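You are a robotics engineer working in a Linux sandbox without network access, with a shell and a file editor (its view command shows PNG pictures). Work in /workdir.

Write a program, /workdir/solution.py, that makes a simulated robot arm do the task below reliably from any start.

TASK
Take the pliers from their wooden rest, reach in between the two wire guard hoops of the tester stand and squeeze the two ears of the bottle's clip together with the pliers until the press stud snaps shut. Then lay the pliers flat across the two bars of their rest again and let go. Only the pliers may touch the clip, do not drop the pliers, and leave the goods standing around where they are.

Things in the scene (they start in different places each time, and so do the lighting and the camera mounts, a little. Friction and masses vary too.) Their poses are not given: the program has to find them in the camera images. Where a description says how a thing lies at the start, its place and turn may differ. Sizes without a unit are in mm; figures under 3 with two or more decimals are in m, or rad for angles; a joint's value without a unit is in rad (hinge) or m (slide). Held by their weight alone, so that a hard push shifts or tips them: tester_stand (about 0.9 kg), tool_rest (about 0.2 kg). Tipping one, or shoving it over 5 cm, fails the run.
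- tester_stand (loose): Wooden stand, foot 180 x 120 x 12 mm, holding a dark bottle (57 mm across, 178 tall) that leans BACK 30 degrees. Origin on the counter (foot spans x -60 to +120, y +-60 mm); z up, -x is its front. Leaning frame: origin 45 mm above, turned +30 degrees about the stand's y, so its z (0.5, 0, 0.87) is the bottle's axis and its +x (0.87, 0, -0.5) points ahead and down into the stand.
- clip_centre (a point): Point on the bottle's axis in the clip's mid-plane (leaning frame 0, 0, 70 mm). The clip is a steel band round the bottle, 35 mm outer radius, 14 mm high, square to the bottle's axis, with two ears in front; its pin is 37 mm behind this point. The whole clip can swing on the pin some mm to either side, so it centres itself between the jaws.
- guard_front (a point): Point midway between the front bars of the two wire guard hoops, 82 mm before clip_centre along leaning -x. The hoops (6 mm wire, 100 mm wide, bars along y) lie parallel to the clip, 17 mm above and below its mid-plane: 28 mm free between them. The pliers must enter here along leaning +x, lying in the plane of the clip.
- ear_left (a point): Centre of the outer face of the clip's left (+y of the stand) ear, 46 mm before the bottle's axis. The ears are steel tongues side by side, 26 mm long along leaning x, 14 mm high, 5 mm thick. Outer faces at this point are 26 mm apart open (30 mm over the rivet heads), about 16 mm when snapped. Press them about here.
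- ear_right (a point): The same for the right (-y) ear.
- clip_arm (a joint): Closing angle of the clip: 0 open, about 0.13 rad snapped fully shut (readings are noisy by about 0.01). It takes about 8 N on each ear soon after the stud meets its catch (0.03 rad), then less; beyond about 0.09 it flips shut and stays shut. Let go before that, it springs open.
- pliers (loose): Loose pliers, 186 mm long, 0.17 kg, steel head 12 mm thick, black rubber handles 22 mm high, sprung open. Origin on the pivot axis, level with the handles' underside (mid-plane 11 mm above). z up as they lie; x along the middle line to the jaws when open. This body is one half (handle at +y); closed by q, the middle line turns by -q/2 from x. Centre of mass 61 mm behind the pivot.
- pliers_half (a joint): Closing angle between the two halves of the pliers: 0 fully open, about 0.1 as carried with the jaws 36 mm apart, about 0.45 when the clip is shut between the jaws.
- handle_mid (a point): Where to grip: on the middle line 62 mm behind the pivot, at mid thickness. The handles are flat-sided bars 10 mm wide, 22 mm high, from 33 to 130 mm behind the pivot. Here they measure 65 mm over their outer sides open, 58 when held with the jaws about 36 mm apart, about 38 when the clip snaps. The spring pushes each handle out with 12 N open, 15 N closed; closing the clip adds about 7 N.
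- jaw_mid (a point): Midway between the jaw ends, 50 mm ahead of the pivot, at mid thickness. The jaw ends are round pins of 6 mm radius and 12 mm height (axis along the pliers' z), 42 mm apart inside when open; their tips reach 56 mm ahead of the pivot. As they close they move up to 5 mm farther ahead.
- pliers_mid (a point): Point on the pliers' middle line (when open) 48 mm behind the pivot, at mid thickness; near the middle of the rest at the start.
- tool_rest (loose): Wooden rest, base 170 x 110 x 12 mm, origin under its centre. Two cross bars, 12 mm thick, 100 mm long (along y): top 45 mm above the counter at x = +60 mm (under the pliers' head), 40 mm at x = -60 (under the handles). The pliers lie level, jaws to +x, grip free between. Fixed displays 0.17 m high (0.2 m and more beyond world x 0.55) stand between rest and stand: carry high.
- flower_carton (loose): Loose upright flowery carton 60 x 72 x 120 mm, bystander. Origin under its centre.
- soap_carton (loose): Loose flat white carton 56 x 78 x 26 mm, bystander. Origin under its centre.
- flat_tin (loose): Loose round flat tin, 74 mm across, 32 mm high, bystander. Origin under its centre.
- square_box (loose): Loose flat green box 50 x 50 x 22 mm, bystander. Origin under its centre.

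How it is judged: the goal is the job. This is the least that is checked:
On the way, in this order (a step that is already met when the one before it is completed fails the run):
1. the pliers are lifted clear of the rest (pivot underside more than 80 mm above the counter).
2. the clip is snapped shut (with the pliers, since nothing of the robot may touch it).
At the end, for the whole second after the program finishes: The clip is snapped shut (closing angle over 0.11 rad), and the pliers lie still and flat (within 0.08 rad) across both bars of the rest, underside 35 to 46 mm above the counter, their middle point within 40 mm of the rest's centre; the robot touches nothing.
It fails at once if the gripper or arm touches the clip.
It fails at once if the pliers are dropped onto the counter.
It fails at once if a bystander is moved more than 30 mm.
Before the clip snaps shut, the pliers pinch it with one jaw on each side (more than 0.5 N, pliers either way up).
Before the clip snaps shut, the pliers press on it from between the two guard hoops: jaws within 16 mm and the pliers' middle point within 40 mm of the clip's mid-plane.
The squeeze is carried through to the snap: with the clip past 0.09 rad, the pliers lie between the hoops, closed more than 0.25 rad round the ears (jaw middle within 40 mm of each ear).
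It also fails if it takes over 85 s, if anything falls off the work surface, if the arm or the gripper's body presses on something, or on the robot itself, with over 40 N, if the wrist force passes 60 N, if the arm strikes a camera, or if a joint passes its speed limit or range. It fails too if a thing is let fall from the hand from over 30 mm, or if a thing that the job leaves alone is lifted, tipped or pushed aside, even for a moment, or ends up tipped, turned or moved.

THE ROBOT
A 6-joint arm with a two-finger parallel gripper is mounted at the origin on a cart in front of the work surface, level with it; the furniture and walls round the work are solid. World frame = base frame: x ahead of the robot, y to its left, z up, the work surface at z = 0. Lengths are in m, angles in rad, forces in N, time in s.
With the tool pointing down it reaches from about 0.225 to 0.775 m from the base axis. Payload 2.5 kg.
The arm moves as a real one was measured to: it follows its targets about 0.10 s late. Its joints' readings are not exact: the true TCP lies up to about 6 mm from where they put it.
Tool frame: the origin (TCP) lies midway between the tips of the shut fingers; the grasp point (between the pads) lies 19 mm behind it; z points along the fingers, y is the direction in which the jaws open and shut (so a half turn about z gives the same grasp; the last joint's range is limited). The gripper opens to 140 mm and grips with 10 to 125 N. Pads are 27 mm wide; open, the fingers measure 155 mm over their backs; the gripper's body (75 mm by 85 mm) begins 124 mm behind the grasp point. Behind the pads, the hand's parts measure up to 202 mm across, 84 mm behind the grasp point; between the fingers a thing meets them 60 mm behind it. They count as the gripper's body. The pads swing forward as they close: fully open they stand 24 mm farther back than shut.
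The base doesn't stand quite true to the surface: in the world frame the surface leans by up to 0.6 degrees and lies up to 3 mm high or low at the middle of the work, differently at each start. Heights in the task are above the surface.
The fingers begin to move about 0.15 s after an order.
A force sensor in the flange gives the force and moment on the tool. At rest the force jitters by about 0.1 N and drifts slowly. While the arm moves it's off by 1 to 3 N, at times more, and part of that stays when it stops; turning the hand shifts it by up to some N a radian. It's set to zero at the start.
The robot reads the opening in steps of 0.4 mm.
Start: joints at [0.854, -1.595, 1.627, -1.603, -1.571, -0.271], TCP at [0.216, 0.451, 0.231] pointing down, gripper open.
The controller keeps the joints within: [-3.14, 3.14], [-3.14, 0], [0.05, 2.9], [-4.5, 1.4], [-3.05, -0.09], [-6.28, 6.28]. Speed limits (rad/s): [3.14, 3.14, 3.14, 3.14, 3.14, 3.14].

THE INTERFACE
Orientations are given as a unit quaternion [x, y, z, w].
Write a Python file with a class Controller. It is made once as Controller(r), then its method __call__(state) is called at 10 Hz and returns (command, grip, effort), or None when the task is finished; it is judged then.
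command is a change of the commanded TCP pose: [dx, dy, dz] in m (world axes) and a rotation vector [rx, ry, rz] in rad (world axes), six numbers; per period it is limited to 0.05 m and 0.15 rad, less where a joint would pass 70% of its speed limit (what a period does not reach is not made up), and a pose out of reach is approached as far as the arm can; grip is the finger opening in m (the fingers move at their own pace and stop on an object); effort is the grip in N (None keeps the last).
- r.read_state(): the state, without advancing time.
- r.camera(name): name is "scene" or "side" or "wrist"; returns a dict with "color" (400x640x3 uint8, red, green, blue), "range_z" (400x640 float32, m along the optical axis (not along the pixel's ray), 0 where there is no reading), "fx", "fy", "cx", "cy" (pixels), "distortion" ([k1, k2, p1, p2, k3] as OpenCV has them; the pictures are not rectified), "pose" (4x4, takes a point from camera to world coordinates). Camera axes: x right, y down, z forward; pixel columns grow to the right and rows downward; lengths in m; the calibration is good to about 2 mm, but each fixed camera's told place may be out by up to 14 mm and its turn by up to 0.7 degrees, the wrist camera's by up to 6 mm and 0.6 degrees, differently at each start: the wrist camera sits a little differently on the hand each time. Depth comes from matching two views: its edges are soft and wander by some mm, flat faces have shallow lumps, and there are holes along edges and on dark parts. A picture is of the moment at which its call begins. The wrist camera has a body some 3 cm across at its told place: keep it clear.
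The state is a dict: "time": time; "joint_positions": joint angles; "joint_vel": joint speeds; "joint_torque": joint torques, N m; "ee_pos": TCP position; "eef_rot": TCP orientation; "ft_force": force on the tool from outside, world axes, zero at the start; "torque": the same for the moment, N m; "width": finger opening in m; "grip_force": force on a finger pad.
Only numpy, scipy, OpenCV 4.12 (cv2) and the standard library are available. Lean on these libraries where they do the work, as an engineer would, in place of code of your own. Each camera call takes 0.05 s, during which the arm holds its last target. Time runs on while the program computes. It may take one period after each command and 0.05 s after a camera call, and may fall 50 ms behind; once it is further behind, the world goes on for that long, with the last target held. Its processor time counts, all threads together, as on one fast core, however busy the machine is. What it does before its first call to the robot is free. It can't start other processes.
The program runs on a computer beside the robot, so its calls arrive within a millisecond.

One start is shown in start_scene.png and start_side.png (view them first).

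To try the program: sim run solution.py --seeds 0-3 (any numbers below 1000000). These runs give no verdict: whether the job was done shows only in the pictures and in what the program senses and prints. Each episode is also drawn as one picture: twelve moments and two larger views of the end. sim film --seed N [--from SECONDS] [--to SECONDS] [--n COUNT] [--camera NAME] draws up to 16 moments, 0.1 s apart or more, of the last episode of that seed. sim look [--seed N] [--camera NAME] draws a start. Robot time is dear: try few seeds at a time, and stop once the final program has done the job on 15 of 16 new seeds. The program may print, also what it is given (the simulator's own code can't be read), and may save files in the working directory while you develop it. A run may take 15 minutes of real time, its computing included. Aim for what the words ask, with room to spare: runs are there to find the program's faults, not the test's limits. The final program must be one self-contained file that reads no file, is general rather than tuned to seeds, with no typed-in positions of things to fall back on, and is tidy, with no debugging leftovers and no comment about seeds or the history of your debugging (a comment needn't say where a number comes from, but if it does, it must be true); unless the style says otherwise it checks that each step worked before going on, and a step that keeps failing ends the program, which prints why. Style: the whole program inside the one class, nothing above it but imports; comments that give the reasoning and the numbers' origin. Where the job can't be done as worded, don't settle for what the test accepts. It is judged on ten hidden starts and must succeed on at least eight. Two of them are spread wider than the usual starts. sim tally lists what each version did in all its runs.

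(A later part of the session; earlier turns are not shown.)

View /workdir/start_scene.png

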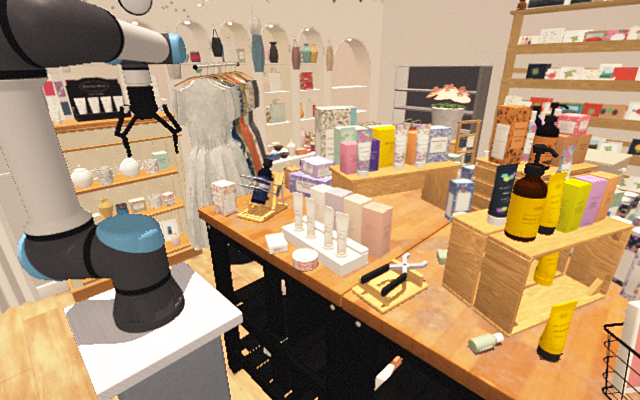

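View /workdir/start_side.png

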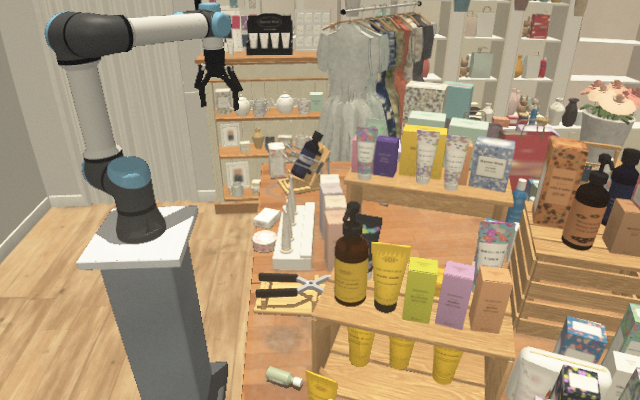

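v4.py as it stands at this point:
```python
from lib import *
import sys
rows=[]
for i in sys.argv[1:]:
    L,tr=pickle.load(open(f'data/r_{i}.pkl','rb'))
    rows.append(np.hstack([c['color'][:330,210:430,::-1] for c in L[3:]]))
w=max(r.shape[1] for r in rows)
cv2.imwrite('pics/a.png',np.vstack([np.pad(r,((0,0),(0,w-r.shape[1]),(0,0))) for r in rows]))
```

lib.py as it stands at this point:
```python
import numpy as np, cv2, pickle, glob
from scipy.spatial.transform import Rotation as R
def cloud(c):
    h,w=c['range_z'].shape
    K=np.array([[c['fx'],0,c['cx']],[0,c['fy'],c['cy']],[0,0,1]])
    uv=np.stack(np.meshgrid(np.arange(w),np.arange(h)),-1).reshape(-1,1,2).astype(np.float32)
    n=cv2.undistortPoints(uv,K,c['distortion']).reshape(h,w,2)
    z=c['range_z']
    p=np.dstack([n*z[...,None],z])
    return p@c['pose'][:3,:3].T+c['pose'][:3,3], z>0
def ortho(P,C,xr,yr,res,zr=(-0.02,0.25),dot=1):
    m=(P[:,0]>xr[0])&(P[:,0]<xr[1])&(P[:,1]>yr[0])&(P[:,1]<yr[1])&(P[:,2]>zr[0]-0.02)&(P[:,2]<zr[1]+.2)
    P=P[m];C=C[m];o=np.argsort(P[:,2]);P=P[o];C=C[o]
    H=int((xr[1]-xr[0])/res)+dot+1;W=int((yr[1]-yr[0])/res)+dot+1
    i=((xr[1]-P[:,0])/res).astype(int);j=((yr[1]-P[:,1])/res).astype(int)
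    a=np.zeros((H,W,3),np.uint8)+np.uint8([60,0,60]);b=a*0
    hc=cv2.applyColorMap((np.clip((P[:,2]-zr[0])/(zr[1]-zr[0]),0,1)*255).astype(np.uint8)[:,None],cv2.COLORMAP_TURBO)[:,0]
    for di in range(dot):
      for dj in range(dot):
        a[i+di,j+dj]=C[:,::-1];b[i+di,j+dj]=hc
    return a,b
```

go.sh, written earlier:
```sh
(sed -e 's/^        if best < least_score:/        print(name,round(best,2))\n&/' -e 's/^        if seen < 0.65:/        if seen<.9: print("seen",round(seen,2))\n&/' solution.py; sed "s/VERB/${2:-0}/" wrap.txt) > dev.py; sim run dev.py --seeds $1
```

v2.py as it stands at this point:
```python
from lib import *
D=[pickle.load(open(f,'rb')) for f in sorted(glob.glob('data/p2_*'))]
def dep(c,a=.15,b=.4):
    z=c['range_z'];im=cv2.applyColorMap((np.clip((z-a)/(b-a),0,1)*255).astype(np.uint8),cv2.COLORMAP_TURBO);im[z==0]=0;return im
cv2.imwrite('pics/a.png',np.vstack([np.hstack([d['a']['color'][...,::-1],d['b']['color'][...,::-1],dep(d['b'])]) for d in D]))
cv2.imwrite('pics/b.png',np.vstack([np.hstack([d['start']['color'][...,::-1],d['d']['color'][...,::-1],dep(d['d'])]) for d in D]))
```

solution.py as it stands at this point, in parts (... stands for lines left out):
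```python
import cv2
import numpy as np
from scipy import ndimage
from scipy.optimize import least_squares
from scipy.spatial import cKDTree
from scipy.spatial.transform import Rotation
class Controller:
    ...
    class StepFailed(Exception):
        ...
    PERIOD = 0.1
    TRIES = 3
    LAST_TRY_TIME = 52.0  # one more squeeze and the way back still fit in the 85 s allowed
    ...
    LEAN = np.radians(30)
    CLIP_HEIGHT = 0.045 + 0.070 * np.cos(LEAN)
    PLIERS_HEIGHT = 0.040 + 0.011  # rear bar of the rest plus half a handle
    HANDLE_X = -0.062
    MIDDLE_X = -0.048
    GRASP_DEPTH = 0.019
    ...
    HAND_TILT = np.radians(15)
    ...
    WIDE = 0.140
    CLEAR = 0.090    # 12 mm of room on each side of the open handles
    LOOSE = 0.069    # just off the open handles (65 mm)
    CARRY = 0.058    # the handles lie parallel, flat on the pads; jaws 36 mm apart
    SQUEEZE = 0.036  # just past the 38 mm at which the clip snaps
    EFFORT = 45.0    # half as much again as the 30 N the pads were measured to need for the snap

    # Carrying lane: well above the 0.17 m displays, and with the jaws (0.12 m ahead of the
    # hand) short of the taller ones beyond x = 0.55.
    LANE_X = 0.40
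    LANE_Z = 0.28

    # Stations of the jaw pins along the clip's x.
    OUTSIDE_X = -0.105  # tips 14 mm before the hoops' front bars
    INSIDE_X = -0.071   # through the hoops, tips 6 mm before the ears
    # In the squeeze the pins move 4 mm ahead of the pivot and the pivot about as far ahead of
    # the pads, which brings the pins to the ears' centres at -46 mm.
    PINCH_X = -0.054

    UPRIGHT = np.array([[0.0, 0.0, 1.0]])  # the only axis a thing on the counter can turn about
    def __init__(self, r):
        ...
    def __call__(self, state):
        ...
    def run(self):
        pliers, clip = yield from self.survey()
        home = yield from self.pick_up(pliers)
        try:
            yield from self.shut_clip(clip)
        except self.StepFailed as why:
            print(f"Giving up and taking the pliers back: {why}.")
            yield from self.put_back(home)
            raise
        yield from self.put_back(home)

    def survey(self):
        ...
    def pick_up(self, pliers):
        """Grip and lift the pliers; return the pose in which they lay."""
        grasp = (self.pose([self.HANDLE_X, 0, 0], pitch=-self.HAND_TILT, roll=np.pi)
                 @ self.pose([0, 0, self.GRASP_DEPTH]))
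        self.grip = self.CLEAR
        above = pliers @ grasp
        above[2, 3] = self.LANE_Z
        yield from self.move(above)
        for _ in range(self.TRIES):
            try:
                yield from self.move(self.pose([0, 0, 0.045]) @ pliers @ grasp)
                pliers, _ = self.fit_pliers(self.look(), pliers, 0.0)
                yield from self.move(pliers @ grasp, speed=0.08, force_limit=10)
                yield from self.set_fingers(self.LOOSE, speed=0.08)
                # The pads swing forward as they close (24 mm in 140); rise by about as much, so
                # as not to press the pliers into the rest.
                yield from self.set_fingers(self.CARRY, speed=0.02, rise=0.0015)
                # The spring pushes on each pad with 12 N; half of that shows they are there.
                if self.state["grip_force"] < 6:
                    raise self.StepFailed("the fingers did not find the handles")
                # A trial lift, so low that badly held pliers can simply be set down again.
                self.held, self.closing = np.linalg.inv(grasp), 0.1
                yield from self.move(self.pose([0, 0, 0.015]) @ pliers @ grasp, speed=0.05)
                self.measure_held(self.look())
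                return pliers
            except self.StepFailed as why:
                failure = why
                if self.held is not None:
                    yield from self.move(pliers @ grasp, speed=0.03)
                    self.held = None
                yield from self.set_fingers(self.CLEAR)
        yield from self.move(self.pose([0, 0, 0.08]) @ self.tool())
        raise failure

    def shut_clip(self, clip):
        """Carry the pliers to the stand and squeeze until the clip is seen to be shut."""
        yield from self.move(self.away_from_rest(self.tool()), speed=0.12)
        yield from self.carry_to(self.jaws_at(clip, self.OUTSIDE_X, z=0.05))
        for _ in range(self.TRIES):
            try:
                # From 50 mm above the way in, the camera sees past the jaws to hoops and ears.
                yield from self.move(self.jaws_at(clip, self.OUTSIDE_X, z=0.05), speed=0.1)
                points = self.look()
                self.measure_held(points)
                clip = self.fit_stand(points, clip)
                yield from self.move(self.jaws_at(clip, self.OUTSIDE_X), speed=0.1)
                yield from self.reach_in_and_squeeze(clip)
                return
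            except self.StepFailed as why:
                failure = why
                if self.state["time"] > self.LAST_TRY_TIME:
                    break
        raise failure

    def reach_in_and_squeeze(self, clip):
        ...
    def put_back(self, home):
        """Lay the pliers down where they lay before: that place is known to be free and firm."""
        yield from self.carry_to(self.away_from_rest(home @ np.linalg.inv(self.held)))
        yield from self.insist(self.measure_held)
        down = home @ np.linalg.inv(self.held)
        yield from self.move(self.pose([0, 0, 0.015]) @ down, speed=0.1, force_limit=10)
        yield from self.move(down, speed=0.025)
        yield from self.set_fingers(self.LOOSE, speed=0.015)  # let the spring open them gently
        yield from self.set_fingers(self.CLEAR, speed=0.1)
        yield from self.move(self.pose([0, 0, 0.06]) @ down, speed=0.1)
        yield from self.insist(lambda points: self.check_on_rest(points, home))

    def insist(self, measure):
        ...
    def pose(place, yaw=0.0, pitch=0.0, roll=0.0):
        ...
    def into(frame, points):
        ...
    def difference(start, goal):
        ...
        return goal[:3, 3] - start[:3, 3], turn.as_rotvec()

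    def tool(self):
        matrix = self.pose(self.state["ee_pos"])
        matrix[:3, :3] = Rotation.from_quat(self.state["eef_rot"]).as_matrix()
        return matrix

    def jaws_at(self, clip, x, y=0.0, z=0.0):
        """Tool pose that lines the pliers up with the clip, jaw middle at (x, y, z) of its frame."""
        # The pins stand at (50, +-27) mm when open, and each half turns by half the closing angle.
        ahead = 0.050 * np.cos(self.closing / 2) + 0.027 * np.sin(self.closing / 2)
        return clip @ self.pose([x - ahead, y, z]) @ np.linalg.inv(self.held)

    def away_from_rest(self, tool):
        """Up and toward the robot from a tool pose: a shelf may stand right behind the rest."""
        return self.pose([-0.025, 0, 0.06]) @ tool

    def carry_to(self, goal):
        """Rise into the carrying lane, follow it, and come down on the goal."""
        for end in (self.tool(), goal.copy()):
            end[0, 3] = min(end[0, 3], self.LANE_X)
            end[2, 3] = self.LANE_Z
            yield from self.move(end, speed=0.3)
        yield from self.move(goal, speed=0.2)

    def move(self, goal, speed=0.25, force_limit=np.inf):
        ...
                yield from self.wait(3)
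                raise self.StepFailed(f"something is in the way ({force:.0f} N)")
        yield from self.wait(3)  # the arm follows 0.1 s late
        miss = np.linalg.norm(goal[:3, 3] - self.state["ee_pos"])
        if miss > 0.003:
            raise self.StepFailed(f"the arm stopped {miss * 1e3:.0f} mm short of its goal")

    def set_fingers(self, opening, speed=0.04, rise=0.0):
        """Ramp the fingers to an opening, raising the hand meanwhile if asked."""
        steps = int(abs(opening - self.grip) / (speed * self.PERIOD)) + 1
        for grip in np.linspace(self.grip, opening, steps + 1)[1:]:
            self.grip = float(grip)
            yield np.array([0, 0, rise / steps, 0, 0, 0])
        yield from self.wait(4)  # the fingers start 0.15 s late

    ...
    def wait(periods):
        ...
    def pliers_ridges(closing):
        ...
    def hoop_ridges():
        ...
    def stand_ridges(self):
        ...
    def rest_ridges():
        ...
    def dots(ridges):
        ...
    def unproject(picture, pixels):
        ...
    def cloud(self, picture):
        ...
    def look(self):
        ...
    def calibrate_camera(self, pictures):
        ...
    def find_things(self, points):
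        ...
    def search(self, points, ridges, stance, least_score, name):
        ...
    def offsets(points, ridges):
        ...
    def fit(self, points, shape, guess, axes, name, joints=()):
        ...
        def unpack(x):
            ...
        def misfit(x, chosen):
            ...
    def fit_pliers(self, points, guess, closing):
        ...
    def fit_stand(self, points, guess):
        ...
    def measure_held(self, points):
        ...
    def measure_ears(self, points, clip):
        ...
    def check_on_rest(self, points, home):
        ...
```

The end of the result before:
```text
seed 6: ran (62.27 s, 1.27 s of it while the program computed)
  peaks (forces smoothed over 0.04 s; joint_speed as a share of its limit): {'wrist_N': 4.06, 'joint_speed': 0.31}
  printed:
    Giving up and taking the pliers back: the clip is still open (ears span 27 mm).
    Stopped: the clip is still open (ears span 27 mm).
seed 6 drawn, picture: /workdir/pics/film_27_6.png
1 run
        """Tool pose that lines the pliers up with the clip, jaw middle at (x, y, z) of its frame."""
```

```bash
cd /workdir; sed -i 's/jaw middle at (x, y, z) of its frame\./jaw middle at its (x, y, z)./' solution.py; sim run solution.py --seeds 100-107
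```

```text
seed 100: ran (43.59 s, 0.69 s of it while the program computed)
  peaks (forces smoothed over 0.04 s; joint_speed as a share of its limit): {'wrist_N': 3.59, 'joint_speed': 0.31}
  printed:
    Done: the clip is shut and the pliers lie on their rest.
seed 101: ran (43.33 s, 0.62 s of it while the program computed)
  peaks (forces smoothed over 0.04 s; joint_speed as a share of its limit): {'wrist_N': 4.03, 'joint_speed': 0.31}
  printed:
    Done: the clip is shut and the pliers lie on their rest.
seed 102: ran (42.96 s, 0.66 s of it while the program computed)
  peaks (forces smoothed over 0.04 s; joint_speed as a share of its limit): {'wrist_N': 3.51, 'joint_speed': 0.31}
  printed:
    Done: the clip is shut and the pliers lie on their rest.
seed 103: ran (42.9 s, 0.8 s of it while the program computed)
  peaks (forces smoothed over 0.04 s; joint_speed as a share of its limit): {'wrist_N': 3.7, 'joint_speed': 0.31}
  printed:
    Done: the clip is shut and the pliers lie on their rest.
seed 104: ran (41.88 s, 0.78 s of it while the program computed)
  peaks (forces smoothed over 0.04 s; joint_speed as a share of its limit): {'wrist_N': 3.66, 'joint_speed': 0.31}
  printed:
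    Done: the clip is shut and the pliers lie on their rest.
seed 105: ran (43.8 s, 0.9 s of it while the program computed)
  peaks (forces smoothed over 0.04 s; joint_speed as a share of its limit): {'wrist_N': 22.26, 'joint_speed': 0.31}
  printed:
    Done: the clip is shut and the pliers lie on their rest.
seed 106: ran (41.78 s, 0.78 s of it while the program computed)
  peaks (forces smoothed over 0.04 s; joint_speed as a share of its limit): {'wrist_N': 3.48, 'joint_speed': 0.31}
  printed:
    Done: the clip is shut and the pliers lie on their rest.
seed 107: ran (43.02 s, 0.72 s of it while the program computed)
  peaks (forces smoothed over 0.04 s; joint_speed as a share of its limit): {'wrist_N': 3.59, 'joint_speed': 0.32}
  printed:
    Done: the clip is shut and the pliers lie on their rest.
seed 100 drawn, picture: /workdir/pics/film_35_100.png
seed 101 drawn, picture: /workdir/pics/film_35_101.png
seed 102 drawn, picture: /workdir/pics/film_35_102.png
seed 103 drawn, picture: /workdir/pics/film_35_103.png
seed 104 drawn, picture: /workdir/pics/film_35_104.png
seed 105 drawn, picture: /workdir/pics/film_35_105.png
seed 106 drawn, picture: /workdir/pics/film_35_106.png
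seed 107 drawn, picture: /workdir/pics/film_35_107.png
8 run
```

```bash
cd /workdir; bash go.sh 105 1 > out.txt; cat out.txt; I=$(grep -o "id [0-9]*" out.txt | cut -c4-); python3 v4.py $I; python3 - <<E
from lib import *
L,tr=pickle.load(open('data/r_$I.pkl','rb'))
for (a,_),(b,g) in zip(tr,tr[1:]):
    if np.linalg.norm(a['ft_force']-b['ft_force'])>2: print(round(b['time'],1),b['ee_pos'].round(3),a['ft_force'].round(1),b['ft_force'].round(1),g)
cv2.imwrite('pics/b.png',np.vstack([np.hstack([L[i]['color'][...,::-1] for i in r]) for r in((0,2),(3,7))]))
E
```

View /workdir/pics/b.png

```text
seed 105: ran (43.93 s, 0.97 s of it while the program computed)
  peaks (forces smoothed over 0.04 s; joint_speed as a share of its limit): {'wrist_N': 22.26, 'joint_speed': 0.31}
  printed:
    pliers 0.93
    stand 0.68
    5.6 found [ 532.1 -391.9   46.8] [-25.   0.   0.] [528.1 308.1 100. ] [ 5. 30. -0.] [-5.   1.6  2. ]
    8.8 pliers [ 528.4 -389.1   47.4] [-22.    0.2  -0.1] -0.003
    10.1 move 0.08 10 maxF 1.6 [ 0.2  0.3 -0.1]
    10.8 fingers 0.069 90.0/0/0.3 83.5/0/0.2 76.4/0/0.1 69.6/0/0.4 69.2/0/1.4 69.2/0/1.5 69.2/0/1.2
    11.8 fingers 0.058 69.2/0/0.3 67.3/4/0.9 65.8/10/1.3 63.9/10/1.3 62.4/14/6.6 60.5/18/14.2 59.0/25/22.6 59.0/24/20.7 59.0/24/20.8 59.0/24/20.8
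    12.6 move 0.05 inf maxF 19.1 [  9.9  -3.1 -15.7]
    12.6 held [ 0.6 -0.5 -5.2] [ 0.2  3.3 -0.2] q 0.107 w 58.6 F 14.2
    20.0 move 0.1 inf maxF 0.3 [ 0.2  0.  -0. ]
    20.0 held [ 0.6 -0.2 -4.7] [ 0.4  3.  -0.2] q 0.110 w 58.6 F 11.9
    20.0 stand [531.3 313.5 102.2] [ 5.6 30.   0. ] | pliers in it [-158.3   -3.6   46.8] [-0.3 -0.3  0.3]
    21.2 move 0.1 inf maxF 1.3 [ 0.5  0.3 -0.3]
    22.8 move 0.04 6 maxF 0.9 [-0.8  0.3 -0.2]
    22.8 held [ 0.7 -0.5 -4.7] [ 0.2  3.  -0.3] q 0.112 w 58.6 F 11.9
    22.8 stand [531.3 312.7 102.7] [ 5.6 30.   0. ] | pliers in it [-122.1    0.5   -0.4] [-0.2  0.  -0.1]
    22.8 ears [-2.  26.1]
    23.4 move 0.03 6 maxF 0.7 [ 0.5  0.2 -0.3]
    24.6 move 0.03 6 maxF 1.0 [-0.  -0.7  0.6]
    26.5 fingers 0.036 58.6/12/0.2 57.1/14/0.3 55.6/15/0.3 54.1/15/0.3 52.5/15/0.2 51.4/15/0.4 49.9/16/0.4 48.4/16/0.7 46.9/16/0.6 45.4/17/0.9 44.2/19/1.0 42.7/25/2.0 41.6/29/2.8 40.1/24/2.1 38.2/20/1.4 36.7/17/0.6 36.7/17/0.9 36.7/17/0.7 36.7/17/0.5
    26.5 squeezed [-99.4  -1.6  -1.6] [ 0.1 -0.4  0. ] 0.49940118498202357
    28.2 fingers 0.058 36.7/17/0.5 37.8/16/0.2 39.7/16/0.3 41.6/16/0.3 43.5/16/0.2 45.4/16/0.3 47.2/16/0.4 48.8/16/0.3 50.7/15/0.4 52.5/15/0.3 54.4/15/0.3 56.3/14/0.2 58.2/12/0.3 58.2/12/0.3 58.2/12/0.3 58.2/12/0.3
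    29.3 move 0.04 inf maxF 1.1 [ 0.3 -0.2 -0.2]
    29.3 held [ 0.6 -0.2 -4.8] [ 0.3  3.  -0.2] q 0.116 w 58.2 F 12.3
    29.3 ears [-0.6 15.1]
    30.7 move 0.06 inf maxF 1.3 [ 0.6 -0.2  0.1]
    37.0 held [ 0.6 -0.4 -4.8] [ 0.3  3.  -0.1] q 0.117 w 58.2 F 12.4
    38.2 move 0.1 10 maxF 1.6 [-1.4  0.8  0.2]
    39.4 move 0.025 inf maxF 12.9 [-6.6  5.1  9.5]
    40.6 fingers 0.069 58.2/14/0.3 59.3/11/13.3 60.9/10/13.7 62.0/10/13.9 63.5/10/14.0 65.0/10/13.8 66.2/10/14.2 67.7/1/14.0 68.8/0/12.8 69.2/0/13.1 69.2/0/13.2 69.2/0/13.0
    41.3 fingers 0.09 69.2/0/0.3 75.6/0/0.2 82.4/0/0.1 89.6/0/0.3 90.0/0/0.1 90.0/0/0.1 90.0/0/0.2
    42.5 move 0.1 inf maxF 1.7 [-0.1  0.  -0.9]
    42.5 pliers [ 526.6 -388.6   47.4] [-22.1   0.2  -0.2] -0.003
    Done: the clip is shut and the pliers lie on their rest.
    42.5 id 50945 min elbow 1.4
seed 105 drawn, picture: /workdir/pics/film_36_105.png
1 run
1.3 [0.369 0.352 0.296] [ 3.2 -0.8 -0.3] [-0.6 -1.2  0.8] 0.14
1.5 [0.401 0.332 0.309] [-0.1 -2.8  0. ] [ 1.5 -3.   1.3] 0.14
1.9 [0.444 0.304 0.327] [ 2.4 -4.1  0.6] [ 0.3 -3.6  1. ] 0.14
3.1 [0.45  0.129 0.33 ] [ 0.6 -4.   1.7] [ 1.  -4.1 -0.5] 0.14
4.4 [ 0.45  -0.044  0.33 ] [ 1.  -1.6  2.1] [ 2.1 -3.   0.8] 0.14
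4.6 [ 0.451 -0.103  0.33 ] [ 1.3 -3.2  0.8] [ 2.5 -1.4  1.1] 0.14
8.3 [ 0.48  -0.368  0.1  ] [ 2.2 -5.5  0.6] [ 0.3 -4.3  0.4] 0.09
11.3 [ 0.475 -0.368  0.03 ] [ 1.9 -4.   0.7] [-3.5 -1.   5. ] 0.058
11.4 [ 0.475 -0.368  0.03 ] [-3.5 -1.   5. ] [-9.5  1.   9.2] 0.058
11.5 [ 0.474 -0.368  0.031] [-9.5  1.   9.2] [-15.7   3.1  14.6] 0.058
11.9 [ 0.474 -0.368  0.031] [-14.5   2.9  13.1] [-12.1  -0.9   4.6] 0.058
12.0 [ 0.474 -0.367  0.032] [-12.1  -0.9   4.6] [-8.9 -2.1 -2. ] 0.058
12.8 [ 0.475 -0.367  0.044] [-4.6 -0.2 -2.6] [-2.4 -0.7 -2.7] 0.058
12.9 [ 0.475 -0.367  0.047] [-2.4 -0.7 -2.7] [ 1.5 -4.  -1.4] 0.058
14.7 [ 0.411 -0.368  0.244] [ 2.  -4.8 -1.9] [ 1.1 -3.7 -0. ] 0.058
16.6 [ 0.387 -0.148  0.28 ] [ 2.2 -3.7 -1.1] [ 2.3 -4.3 -3. ] 0.058
31.1 [0.331 0.294 0.254] [ 4.  -2.9 -4.2] [ 4.4 -1.8 -2.4] 0.058
32.2 [0.337 0.237 0.28 ] [ 5.7 -2.9 -1.8] [ 4.4 -1.2 -2.6] 0.058
32.3 [0.339 0.219 0.28 ] [ 4.4 -1.2 -2.6] [ 5.3 -3.  -3.4] 0.058
32.9 [0.354 0.075 0.28 ] [ 4.  -1.7 -1.8] [ 3.4 -3.8 -0.2] 0.058
33.4 [ 0.369 -0.069  0.28 ] [ 3.7 -4.1 -1.5] [ 1.7 -3.6 -0.9] 0.058
33.8 [ 0.381 -0.181  0.28 ] [ 3.4 -3.8 -1.6] [ 1.7 -5.  -0.4] 0.058
39.2 [ 0.476 -0.367  0.031] [-2.  -2.2  1.5] [-7.1  1.3  9.6] 0.058
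39.6 [ 0.476 -0.367  0.031] [-7.1  1.6  9.2] [ 0.8 -4.1 -0.1] 0.06212500000000001
```

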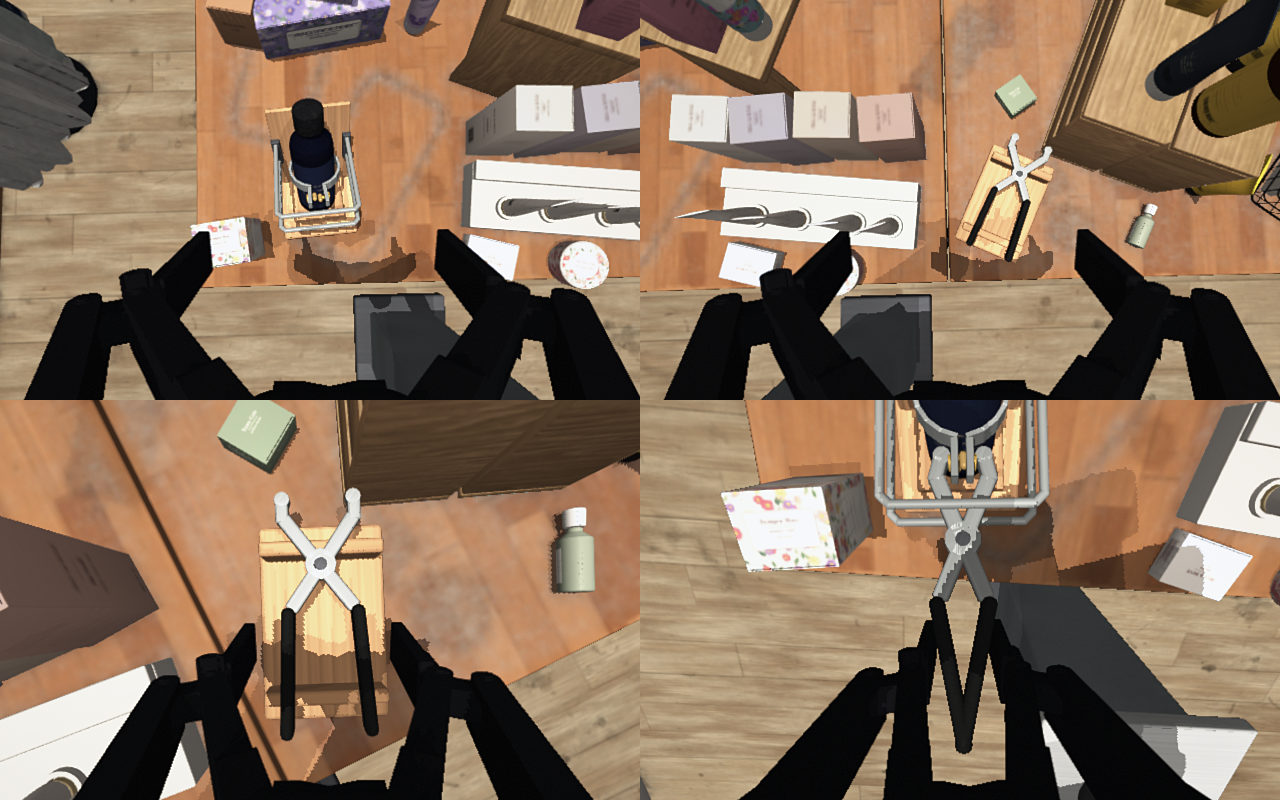

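```bash
cd /workdir; python3 - <<'E'
s=open('solution.py').read()
def rep(a,b):
    global s
    assert s.count(a)==1,a
    s=s.replace(a,b)
rep('''                # The pads swing forward as they close (24 mm in 140); rise by about as much, so
                # as not to press the pliers into the rest.
                yield from self.set_fingers(self.CARRY, speed=0.02, rise=0.0015)
''','''                # Gripping was measured to move the jaws 3.5 mm ahead and, as the pads swing
                # forward, the pliers 1.5 mm down. The hand makes way, or it would press them
                # against the rest and against whatever stands just beyond the jaws.
                yield from self.set_fingers(self.CARRY, speed=0.02,
                                            shift=pliers[:3, :3] @ [-0.004, 0, 0.0015])
''')
rep("self.move(self.pose([0, 0, 0.015]) @ pliers @ grasp, speed=0.05)","self.move(self.pliers_at(pliers, self.JUST_OFF), speed=0.05)")
rep("self.move(pliers @ grasp, speed=0.03)","self.move(self.pliers_at(pliers, self.SET_DOWN), speed=0.03)")
rep('''            yield from self.shut_clip(clip)
''','''            yield from self.move(self.pliers_at(home, self.WELL_OFF), speed=0.12)
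            yield from self.shut_clip(clip)
''')
rep('''        yield from self.move(self.away_from_rest(self.tool()), speed=0.12)
''','')
rep("self.away_from_rest(home @ np.linalg.inv(self.held))","self.pliers_at(home, self.WELL_OFF)")
rep('''        down = home @ np.linalg.inv(self.held)
        yield from self.move(self.pose([0, 0, 0.015]) @ down, speed=0.1, force_limit=10)
        yield from self.move(down, speed=0.025)
''','''        yield from self.move(self.pliers_at(home, self.JUST_OFF), speed=0.1, force_limit=10)
        yield from self.move(self.pliers_at(home, self.SET_DOWN), speed=0.025)
''')
rep("self.pose([0, 0, 0.06]) @ down","self.pose([0, 0, 0.06]) @ self.tool()")
a=s.index("    def away_from_rest");b=s.index("    def carry_to");s=s[:a]+s[b:]
rep('''    def jaws_at(''','''    def pliers_at(self, frame, place):
        """Tool pose that lines the held pliers up with a frame, their pivot at a place in it."""
        return frame @ self.pose(place) @ np.linalg.inv(self.held)

    def jaws_at(''')
rep("clip @ self.pose([x - ahead, y, z]) @ np.linalg.inv(self.held)","self.pliers_at(clip, [x - ahead, y, z])")
rep('''    # Stations of the jaw pins''','''    # Stations of the pliers, relative to how they lay. The jaws overhang the rest by some 20 mm
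    # and may all but touch a shelf, so the pliers leave and return along their own length.
    SET_DOWN = (-0.004, 0, 0)
    JUST_OFF = (-0.010, 0, 0.015)
    WELL_OFF = (-0.035, 0, 0.060)

    # Stations of the jaw pins''')
rep("speed=0.04, rise=0.0):","speed=0.04, shift=(0, 0, 0)):")
rep("raising the hand meanwhile","shifting the hand meanwhile")
rep("np.array([0, 0, rise / steps, 0, 0, 0])","np.r_[shift, 0, 0, 0] / steps")
open('solution.py','w').write(s)
E
sed -i 's/rise=0)/shift=(0,0,0))/; s/speed,rise)/speed,shift)/' wrap.txt;  awk 'length>100' solution.py; bash go.sh 105 1
```

```text
seed 105: ran (43.53 s, 0.88 s of it while the program computed)
  peaks (forces smoothed over 0.04 s; joint_speed as a share of its limit): {'wrist_N': 4.24, 'joint_speed': 0.31}
  printed:
    pliers 0.93
    stand 0.68
    5.6 found [ 532.1 -391.9   46.8] [-25.   0.   0.] [528.1 308.1 100. ] [ 5. 30. -0.] [-5.   1.6  2. ]
    8.8 pliers [ 528.4 -389.1   47.4] [-22.    0.2  -0.1] -0.003
    10.1 move 0.08 10 maxF 1.6 [ 0.2  0.3 -0.1]
    10.8 fingers 0.069 90.0/0/0.3 83.5/0/0.2 76.4/0/0.1 69.6/0/0.4 69.2/0/1.4 69.2/0/1.5 69.2/0/1.2
    11.8 fingers 0.058 69.2/0/1.2 67.3/4/1.8 65.8/10/1.7 63.9/10/1.8 62.0/10/1.9 60.1/10/1.8 58.6/12/1.4 58.6/12/1.9 58.6/12/1.9 58.6/12/1.8
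    12.6 move 0.05 inf maxF 2.6 [-0.7 -0.2 -2.2]
    12.6 held [ 2.3 -0.2 -1.2] [0.2 0.  0.2] q 0.109 w 58.6 F 11.8
    19.7 move 0.1 inf maxF 0.4 [ 0.1  0.2 -0.1]
    19.7 held [ 2.5 -0.3 -1.1] [0.1 0.1 0.2] q 0.112 w 58.6 F 11.7
    19.7 stand [531.2 313.5 102.6] [ 5.4 30.   0. ] | pliers in it [-158.    -4.5   46.1] [-0.4  0.   0.2]
    20.8 move 0.1 inf maxF 1.2 [ 0.5 -0.3 -0.3]
    22.4 move 0.04 6 maxF 1.1 [-0.2  0.2  0.2]
    22.4 held [ 2.4 -0.2 -1. ] [ 0.1 -0.   0.1] q 0.110 w 58.6 F 11.7
    22.4 stand [531.3 312.8 102.9] [ 5.5 30.   0. ] | pliers in it [-122.4    1.1   -0.3] [-0.1 -0.1  0. ]
    22.4 ears [-1.8 26.8]
    23.1 move 0.03 6 maxF 1.1 [-0.8  0.1 -0.3]
    24.3 move 0.03 6 maxF 0.7 [ 0.2 -0.2 -0.2]
    26.2 fingers 0.036 58.6/12/0.2 57.1/13/0.2 55.6/14/0.1 54.1/15/0.1 52.5/15/0.2 51.4/15/0.1 49.9/15/0.2 48.4/15/0.3 46.9/16/0.3 45.4/16/0.3 43.8/17/0.5 42.7/23/1.9 41.6/28/3.1 40.1/30/2.9 38.2/16/0.5 36.7/16/0.4 36.7/16/0.4 36.7/16/0.3 36.7/16/0.4
    26.2 squeezed [-100.1   -2.    -1.7] [-0.3 -0.3 -0.2] 0.48868407916034223
    27.9 fingers 0.058 36.7/16/0.2 37.8/16/0.2 39.7/16/0.4 41.6/16/0.4 43.5/16/0.5 45.4/15/0.6 47.2/15/0.6 48.8/15/0.5 50.7/15/0.4 52.5/15/0.5 54.4/14/0.6 56.3/14/0.4 58.2/12/0.5 58.2/12/0.3 58.2/12/0.5 58.2/12/0.5
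    29.0 move 0.04 inf maxF 1.2 [ 0.5 -0.3 -0.4]
    29.0 held [ 2.4 -0.2 -1.1] [ 0.1 -0.   0. ] q 0.115 w 58.2 F 11.9
    29.0 ears [-0.9 15.2]
    30.4 move 0.06 inf maxF 0.8 [ 0.1 -0.   0.1]
    36.5 held [ 2.3 -0.3 -1.2] [ 0.  0. -0.] q 0.115 w 58.2 F 12.0
    37.7 move 0.1 10 maxF 1.5 [-0.2  0.1 -0. ]
    39.0 move 0.025 inf maxF 5.0 [-0.8  1.1  4.6]
    40.2 fingers 0.069 58.2/12/0.4 59.3/10/3.5 60.9/10/3.9 62.0/10/4.7 63.5/10/4.7 65.0/10/4.7 66.2/10/4.6 67.7/2/4.7 68.8/0/3.1 69.2/0/3.3 69.2/0/3.3 69.2/0/3.3
    40.9 fingers 0.09 69.2/0/0.2 75.6/0/0.2 82.4/0/0.1 89.6/0/0.2 90.0/0/0.1 90.0/0/0.3 90.0/0/0.2
    42.1 move 0.1 inf maxF 1.6 [-0.1  0.3 -0.8]
    42.1 pliers [ 522.7 -387.2   47.3] [-21.9   0.2  -0. ] -0.002
    Done: the clip is shut and the pliers lie on their rest.
    42.1 id 50945 min elbow 1.35
seed 105 drawn, picture: /workdir/pics/film_37_105.png
1 run
```

```bash
cd /workdir; sim run solution.py --seeds 200-215 | tee final.txt | grep -v -e drawn -e printed; python3 - <<'E'
import re,cv2,numpy as np
F=re.findall(r'picture: (\S+)',open('final.txt').read())
I=[cv2.resize(cv2.imread(f)[675:],(800,300),interpolation=cv2.INTER_AREA)[:,90:] for f in F]
I=[np.hstack([i[:,:220],i[:,420:650]]) for i in I]
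cv2.imwrite('pics/a.png',np.vstack([np.hstack(I[i:i+4]) for i in range(0,16,4)]))
E
```

View /workdir/pics/a.png

```text
seed 200: ran (41.75 s, 0.55 s of it while the program computed)
  peaks (forces smoothed over 0.04 s; joint_speed as a share of its limit): {'wrist_N': 3.51, 'joint_speed': 0.31}
    Done: the clip is shut and the pliers lie on their rest.
seed 201: ran (43.16 s, 0.56 s of it while the program computed)
  peaks (forces smoothed over 0.04 s; joint_speed as a share of its limit): {'wrist_N': 3.33, 'joint_speed': 0.31}
    Done: the clip is shut and the pliers lie on their rest.
seed 202: ran (43.05 s, 0.55 s of it while the program computed)
  peaks (forces smoothed over 0.04 s; joint_speed as a share of its limit): {'wrist_N': 3.52, 'joint_speed': 0.31}
    Done: the clip is shut and the pliers lie on their rest.
seed 203: ran (41.81 s, 0.61 s of it while the program computed)
  peaks (forces smoothed over 0.04 s; joint_speed as a share of its limit): {'wrist_N': 3.64, 'joint_speed': 0.31}
    Done: the clip is shut and the pliers lie on their rest.
seed 204: ran (42.38 s, 0.68 s of it while the program computed)
  peaks (forces smoothed over 0.04 s; joint_speed as a share of its limit): {'wrist_N': 3.67, 'joint_speed': 0.31}
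    Done: the clip is shut and the pliers lie on their rest.
seed 205: ran (41.99 s, 0.69 s of it while the program computed)
  peaks (forces smoothed over 0.04 s; joint_speed as a share of its limit): {'wrist_N': 3.41, 'joint_speed': 0.32}
    Done: the clip is shut and the pliers lie on their rest.
seed 206: ran (42.27 s, 0.77 s of it while the program computed)
  peaks (forces smoothed over 0.04 s; joint_speed as a share of its limit): {'wrist_N': 3.76, 'joint_speed': 0.31}
    Done: the clip is shut and the pliers lie on their rest.
seed 207: ran (41.42 s, 0.62 s of it while the program computed)
  peaks (forces smoothed over 0.04 s; joint_speed as a share of its limit): {'wrist_N': 3.91, 'joint_speed': 0.31}
    Done: the clip is shut and the pliers lie on their rest.
seed 208: ran (42.14 s, 0.64 s of it while the program computed)
  peaks (forces smoothed over 0.04 s; joint_speed as a share of its limit): {'wrist_N': 4.11, 'joint_speed': 0.31}
    Done: the clip is shut and the pliers lie on their rest.
seed 209: ran (41.87 s, 0.67 s of it while the program computed)
  peaks (forces smoothed over 0.04 s; joint_speed as a share of its limit): {'wrist_N': 4.05, 'joint_speed': 0.31}
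    Done: the clip is shut and the pliers lie on their rest.
seed 210: ran (42.64 s, 0.64 s of it while the program computed)
  peaks (forces smoothed over 0.04 s; joint_speed as a share of its limit): {'wrist_N': 3.73, 'joint_speed': 0.31}
    Done: the clip is shut and the pliers lie on their rest.
seed 211: ran (42.53 s, 0.62 s of it while the program computed)
  peaks (forces smoothed over 0.04 s; joint_speed as a share of its limit): {'wrist_N': 3.49, 'joint_speed': 0.31}
    Done: the clip is shut and the pliers lie on their rest.
seed 212: ran (41.86 s, 0.76 s of it while the program computed)
  peaks (forces smoothed over 0.04 s; joint_speed as a share of its limit): {'wrist_N': 4.26, 'joint_speed': 0.31}
    Done: the clip is shut and the pliers lie on their rest.
seed 213: ran (42.6 s, 0.6 s of it while the program computed)
  peaks (forces smoothed over 0.04 s; joint_speed as a share of its limit): {'wrist_N': 4.05, 'joint_speed': 0.31}
    Done: the clip is shut and the pliers lie on their rest.
seed 214: ran (41.66 s, 0.66 s of it while the program computed)
  peaks (forces smoothed over 0.04 s; joint_speed as a share of its limit): {'wrist_N': 4.0, 'joint_speed': 0.31}
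    Done: the clip is shut and the pliers lie on their rest.
seed 215: ran (41.9 s, 0.7 s of it while the program computed)
  peaks (forces smoothed over 0.04 s; joint_speed as a share of its limit): {'wrist_N': 3.73, 'joint_speed': 0.31}
    Done: the clip is shut and the pliers lie on their rest.
16 run
```

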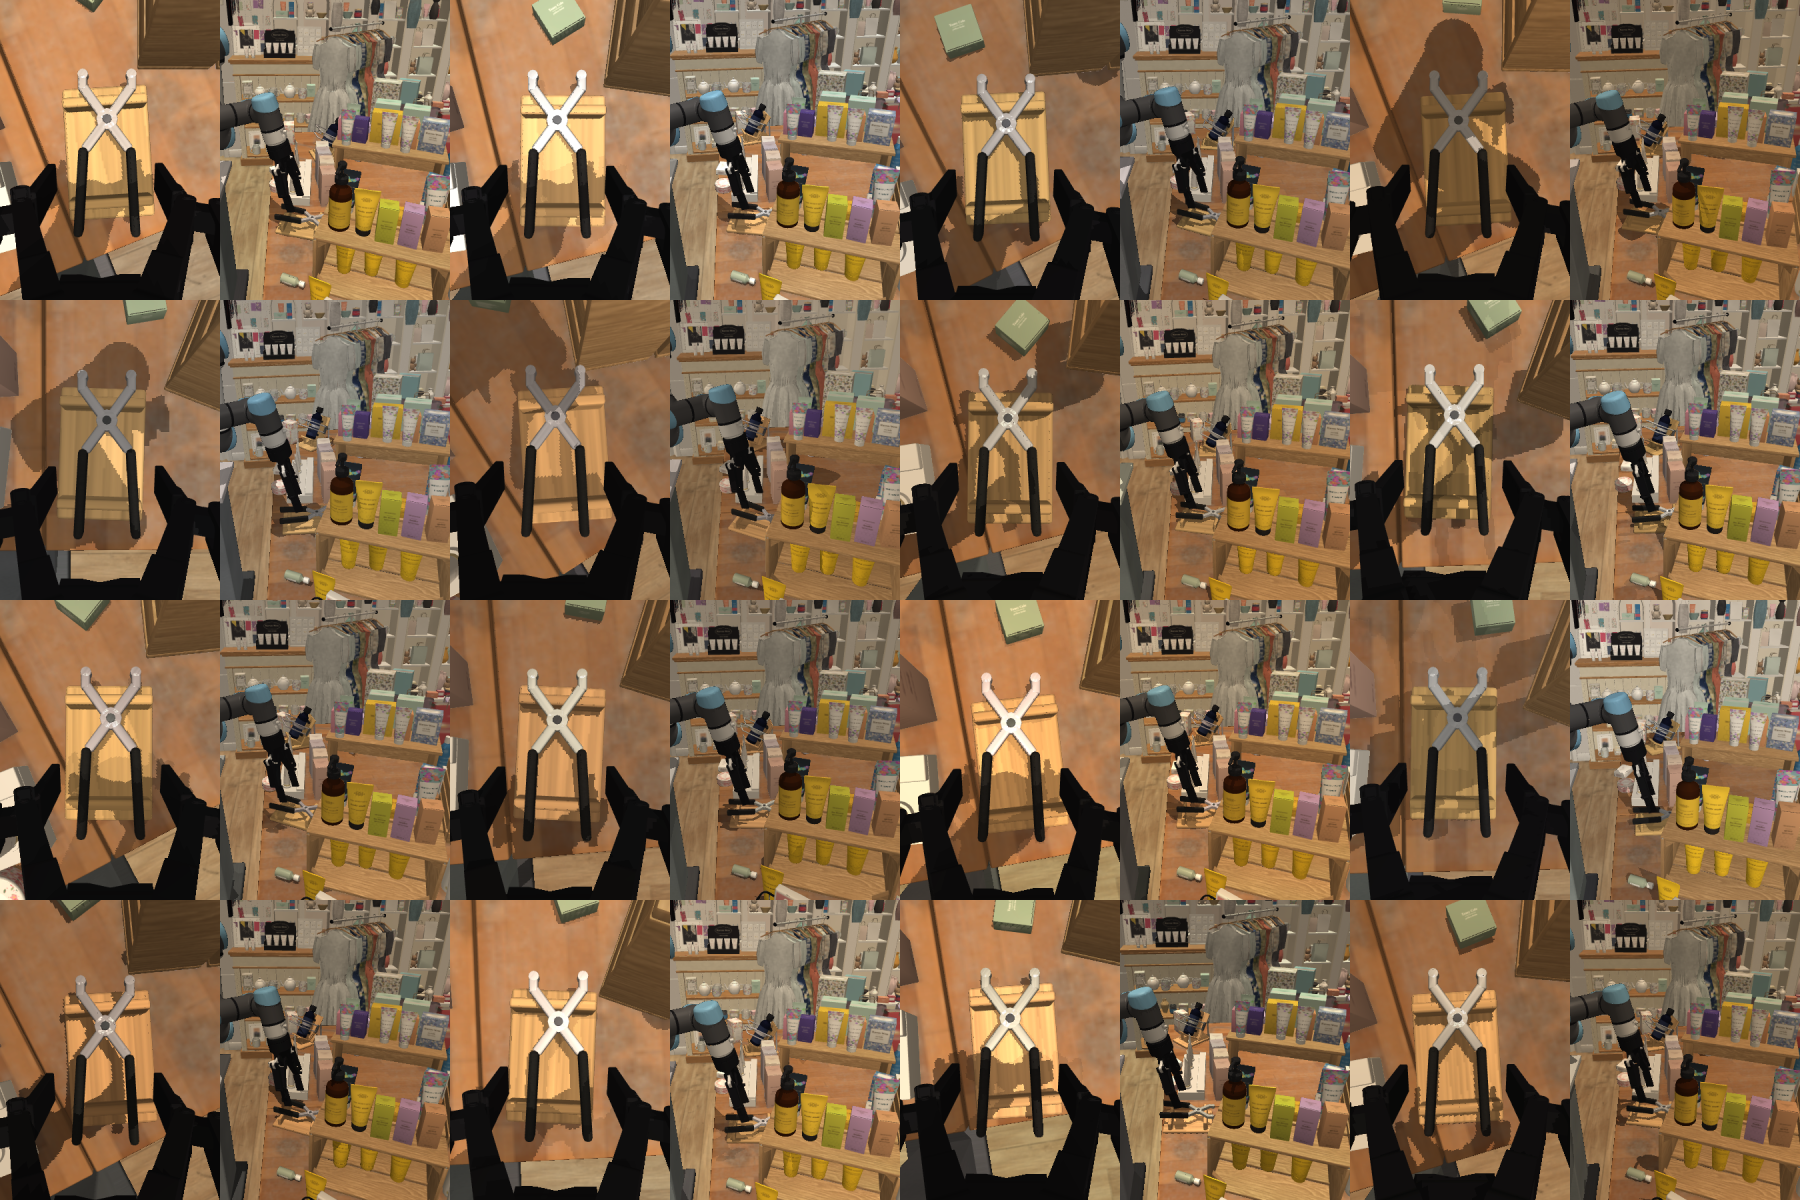

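```bash
cd /workdir; sim tally; sim film --seed 200 --from 18 --to 31 --n 9 --camera wrist | tee f.txt; cp $(grep -o '/workdir/pics/[^ ]*png' f.txt | head -1) pics/a.png; grep -n -i -e seed -e pickle -e "open(" -e "print(" solution.py
```

View /workdir/pics/a.png

```text
version 1, probe0.py: 8 runs, on seeds 0-7; peak wrist force 0 N, highest fall 0 mm, largest shift of a thing to be left alone 0 mm
version 2, probe1.py: 4 runs, on seeds 0-3; peak wrist force 1 N, highest fall 0 mm, largest shift of a thing to be left alone 0 mm
version 3, probe2.py: 4 runs, on seeds 0-3; peak wrist force 2 N, highest fall 0 mm, largest shift of a thing to be left alone 0 mm
version 4, dev.py: 2 runs, on seeds 0-1; peak wrist force 14 N, highest fall 0 mm, largest shift of a thing to be left alone 0 mm
version 5, dev.py: 4 runs, on seeds 2-5; peak wrist force 2 N, highest fall 0 mm, largest shift of a thing to be left alone 0 mm
version 6, dev.py: 4 runs, on seeds 2-5; peak wrist force 4 N, highest fall 0 mm, largest shift of a thing to be left alone 0 mm
version 7, shortsqueeze.py: 1 runs, on seeds 6; peak wrist force 4 N, highest fall 0 mm, largest shift of a thing to be left alone 0 mm
version 8, solution.py: 8 runs, on seeds 100-107; peak wrist force 22 N, highest fall 0 mm, largest shift of a thing to be left alone 0 mm
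version 9, dev.py: 1 runs, on seeds 105; peak wrist force 22 N, highest fall 0 mm, largest shift of a thing to be left alone 0 mm
version 10, dev.py: 1 runs, on seeds 105; peak wrist force 4 N, highest fall 0 mm, largest shift of a thing to be left alone 0 mm
version 11, solution.py as it stands: 16 runs, on seeds 200-215; peak wrist force 4 N, highest fall 0 mm, largest shift of a thing to be left alone 0 mm
picture: /workdir/pics/part_0_200.png
85:            print("Done: the clip is shut and the pliers lie on their rest.")
87:            print(f"Stopped: {why}.")
99:            print(f"Giving up and taking the pliers back: {why}.")
```

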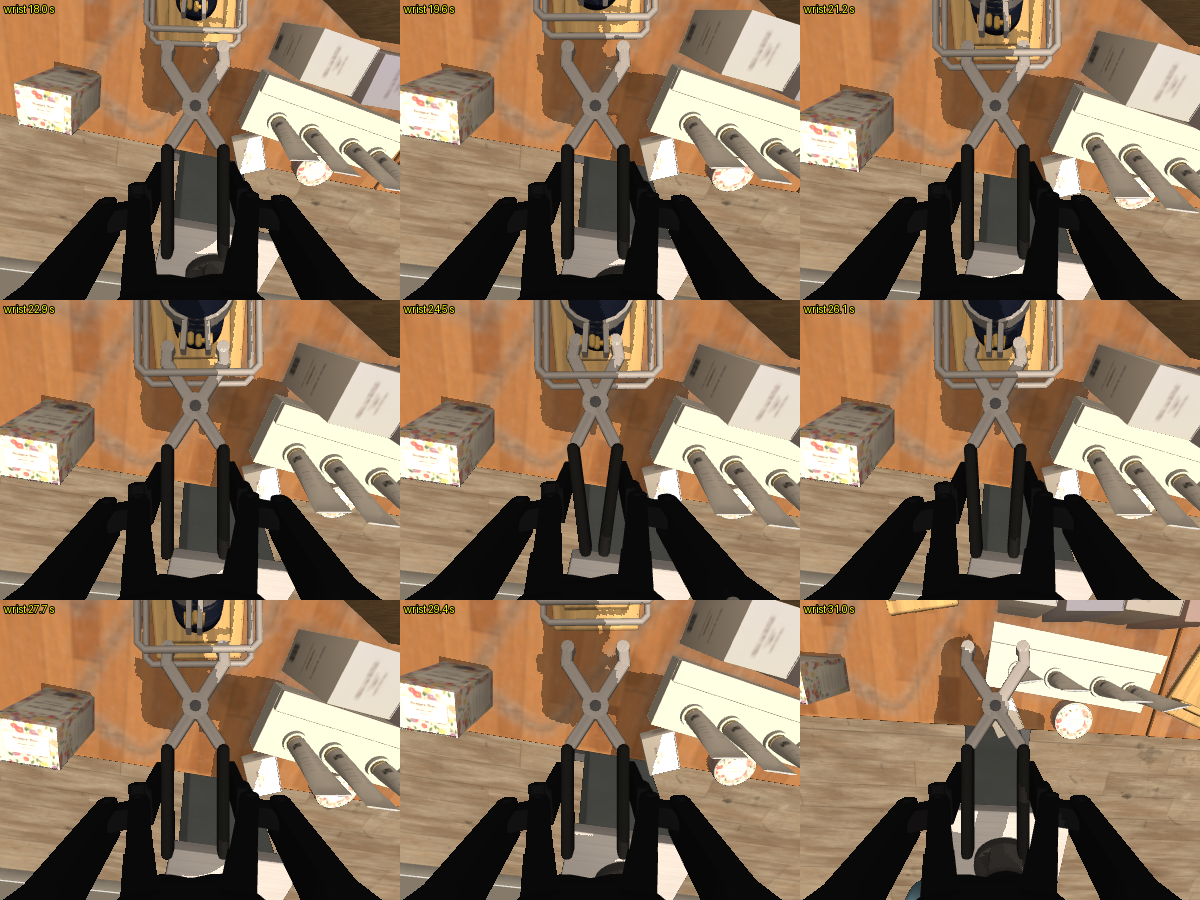

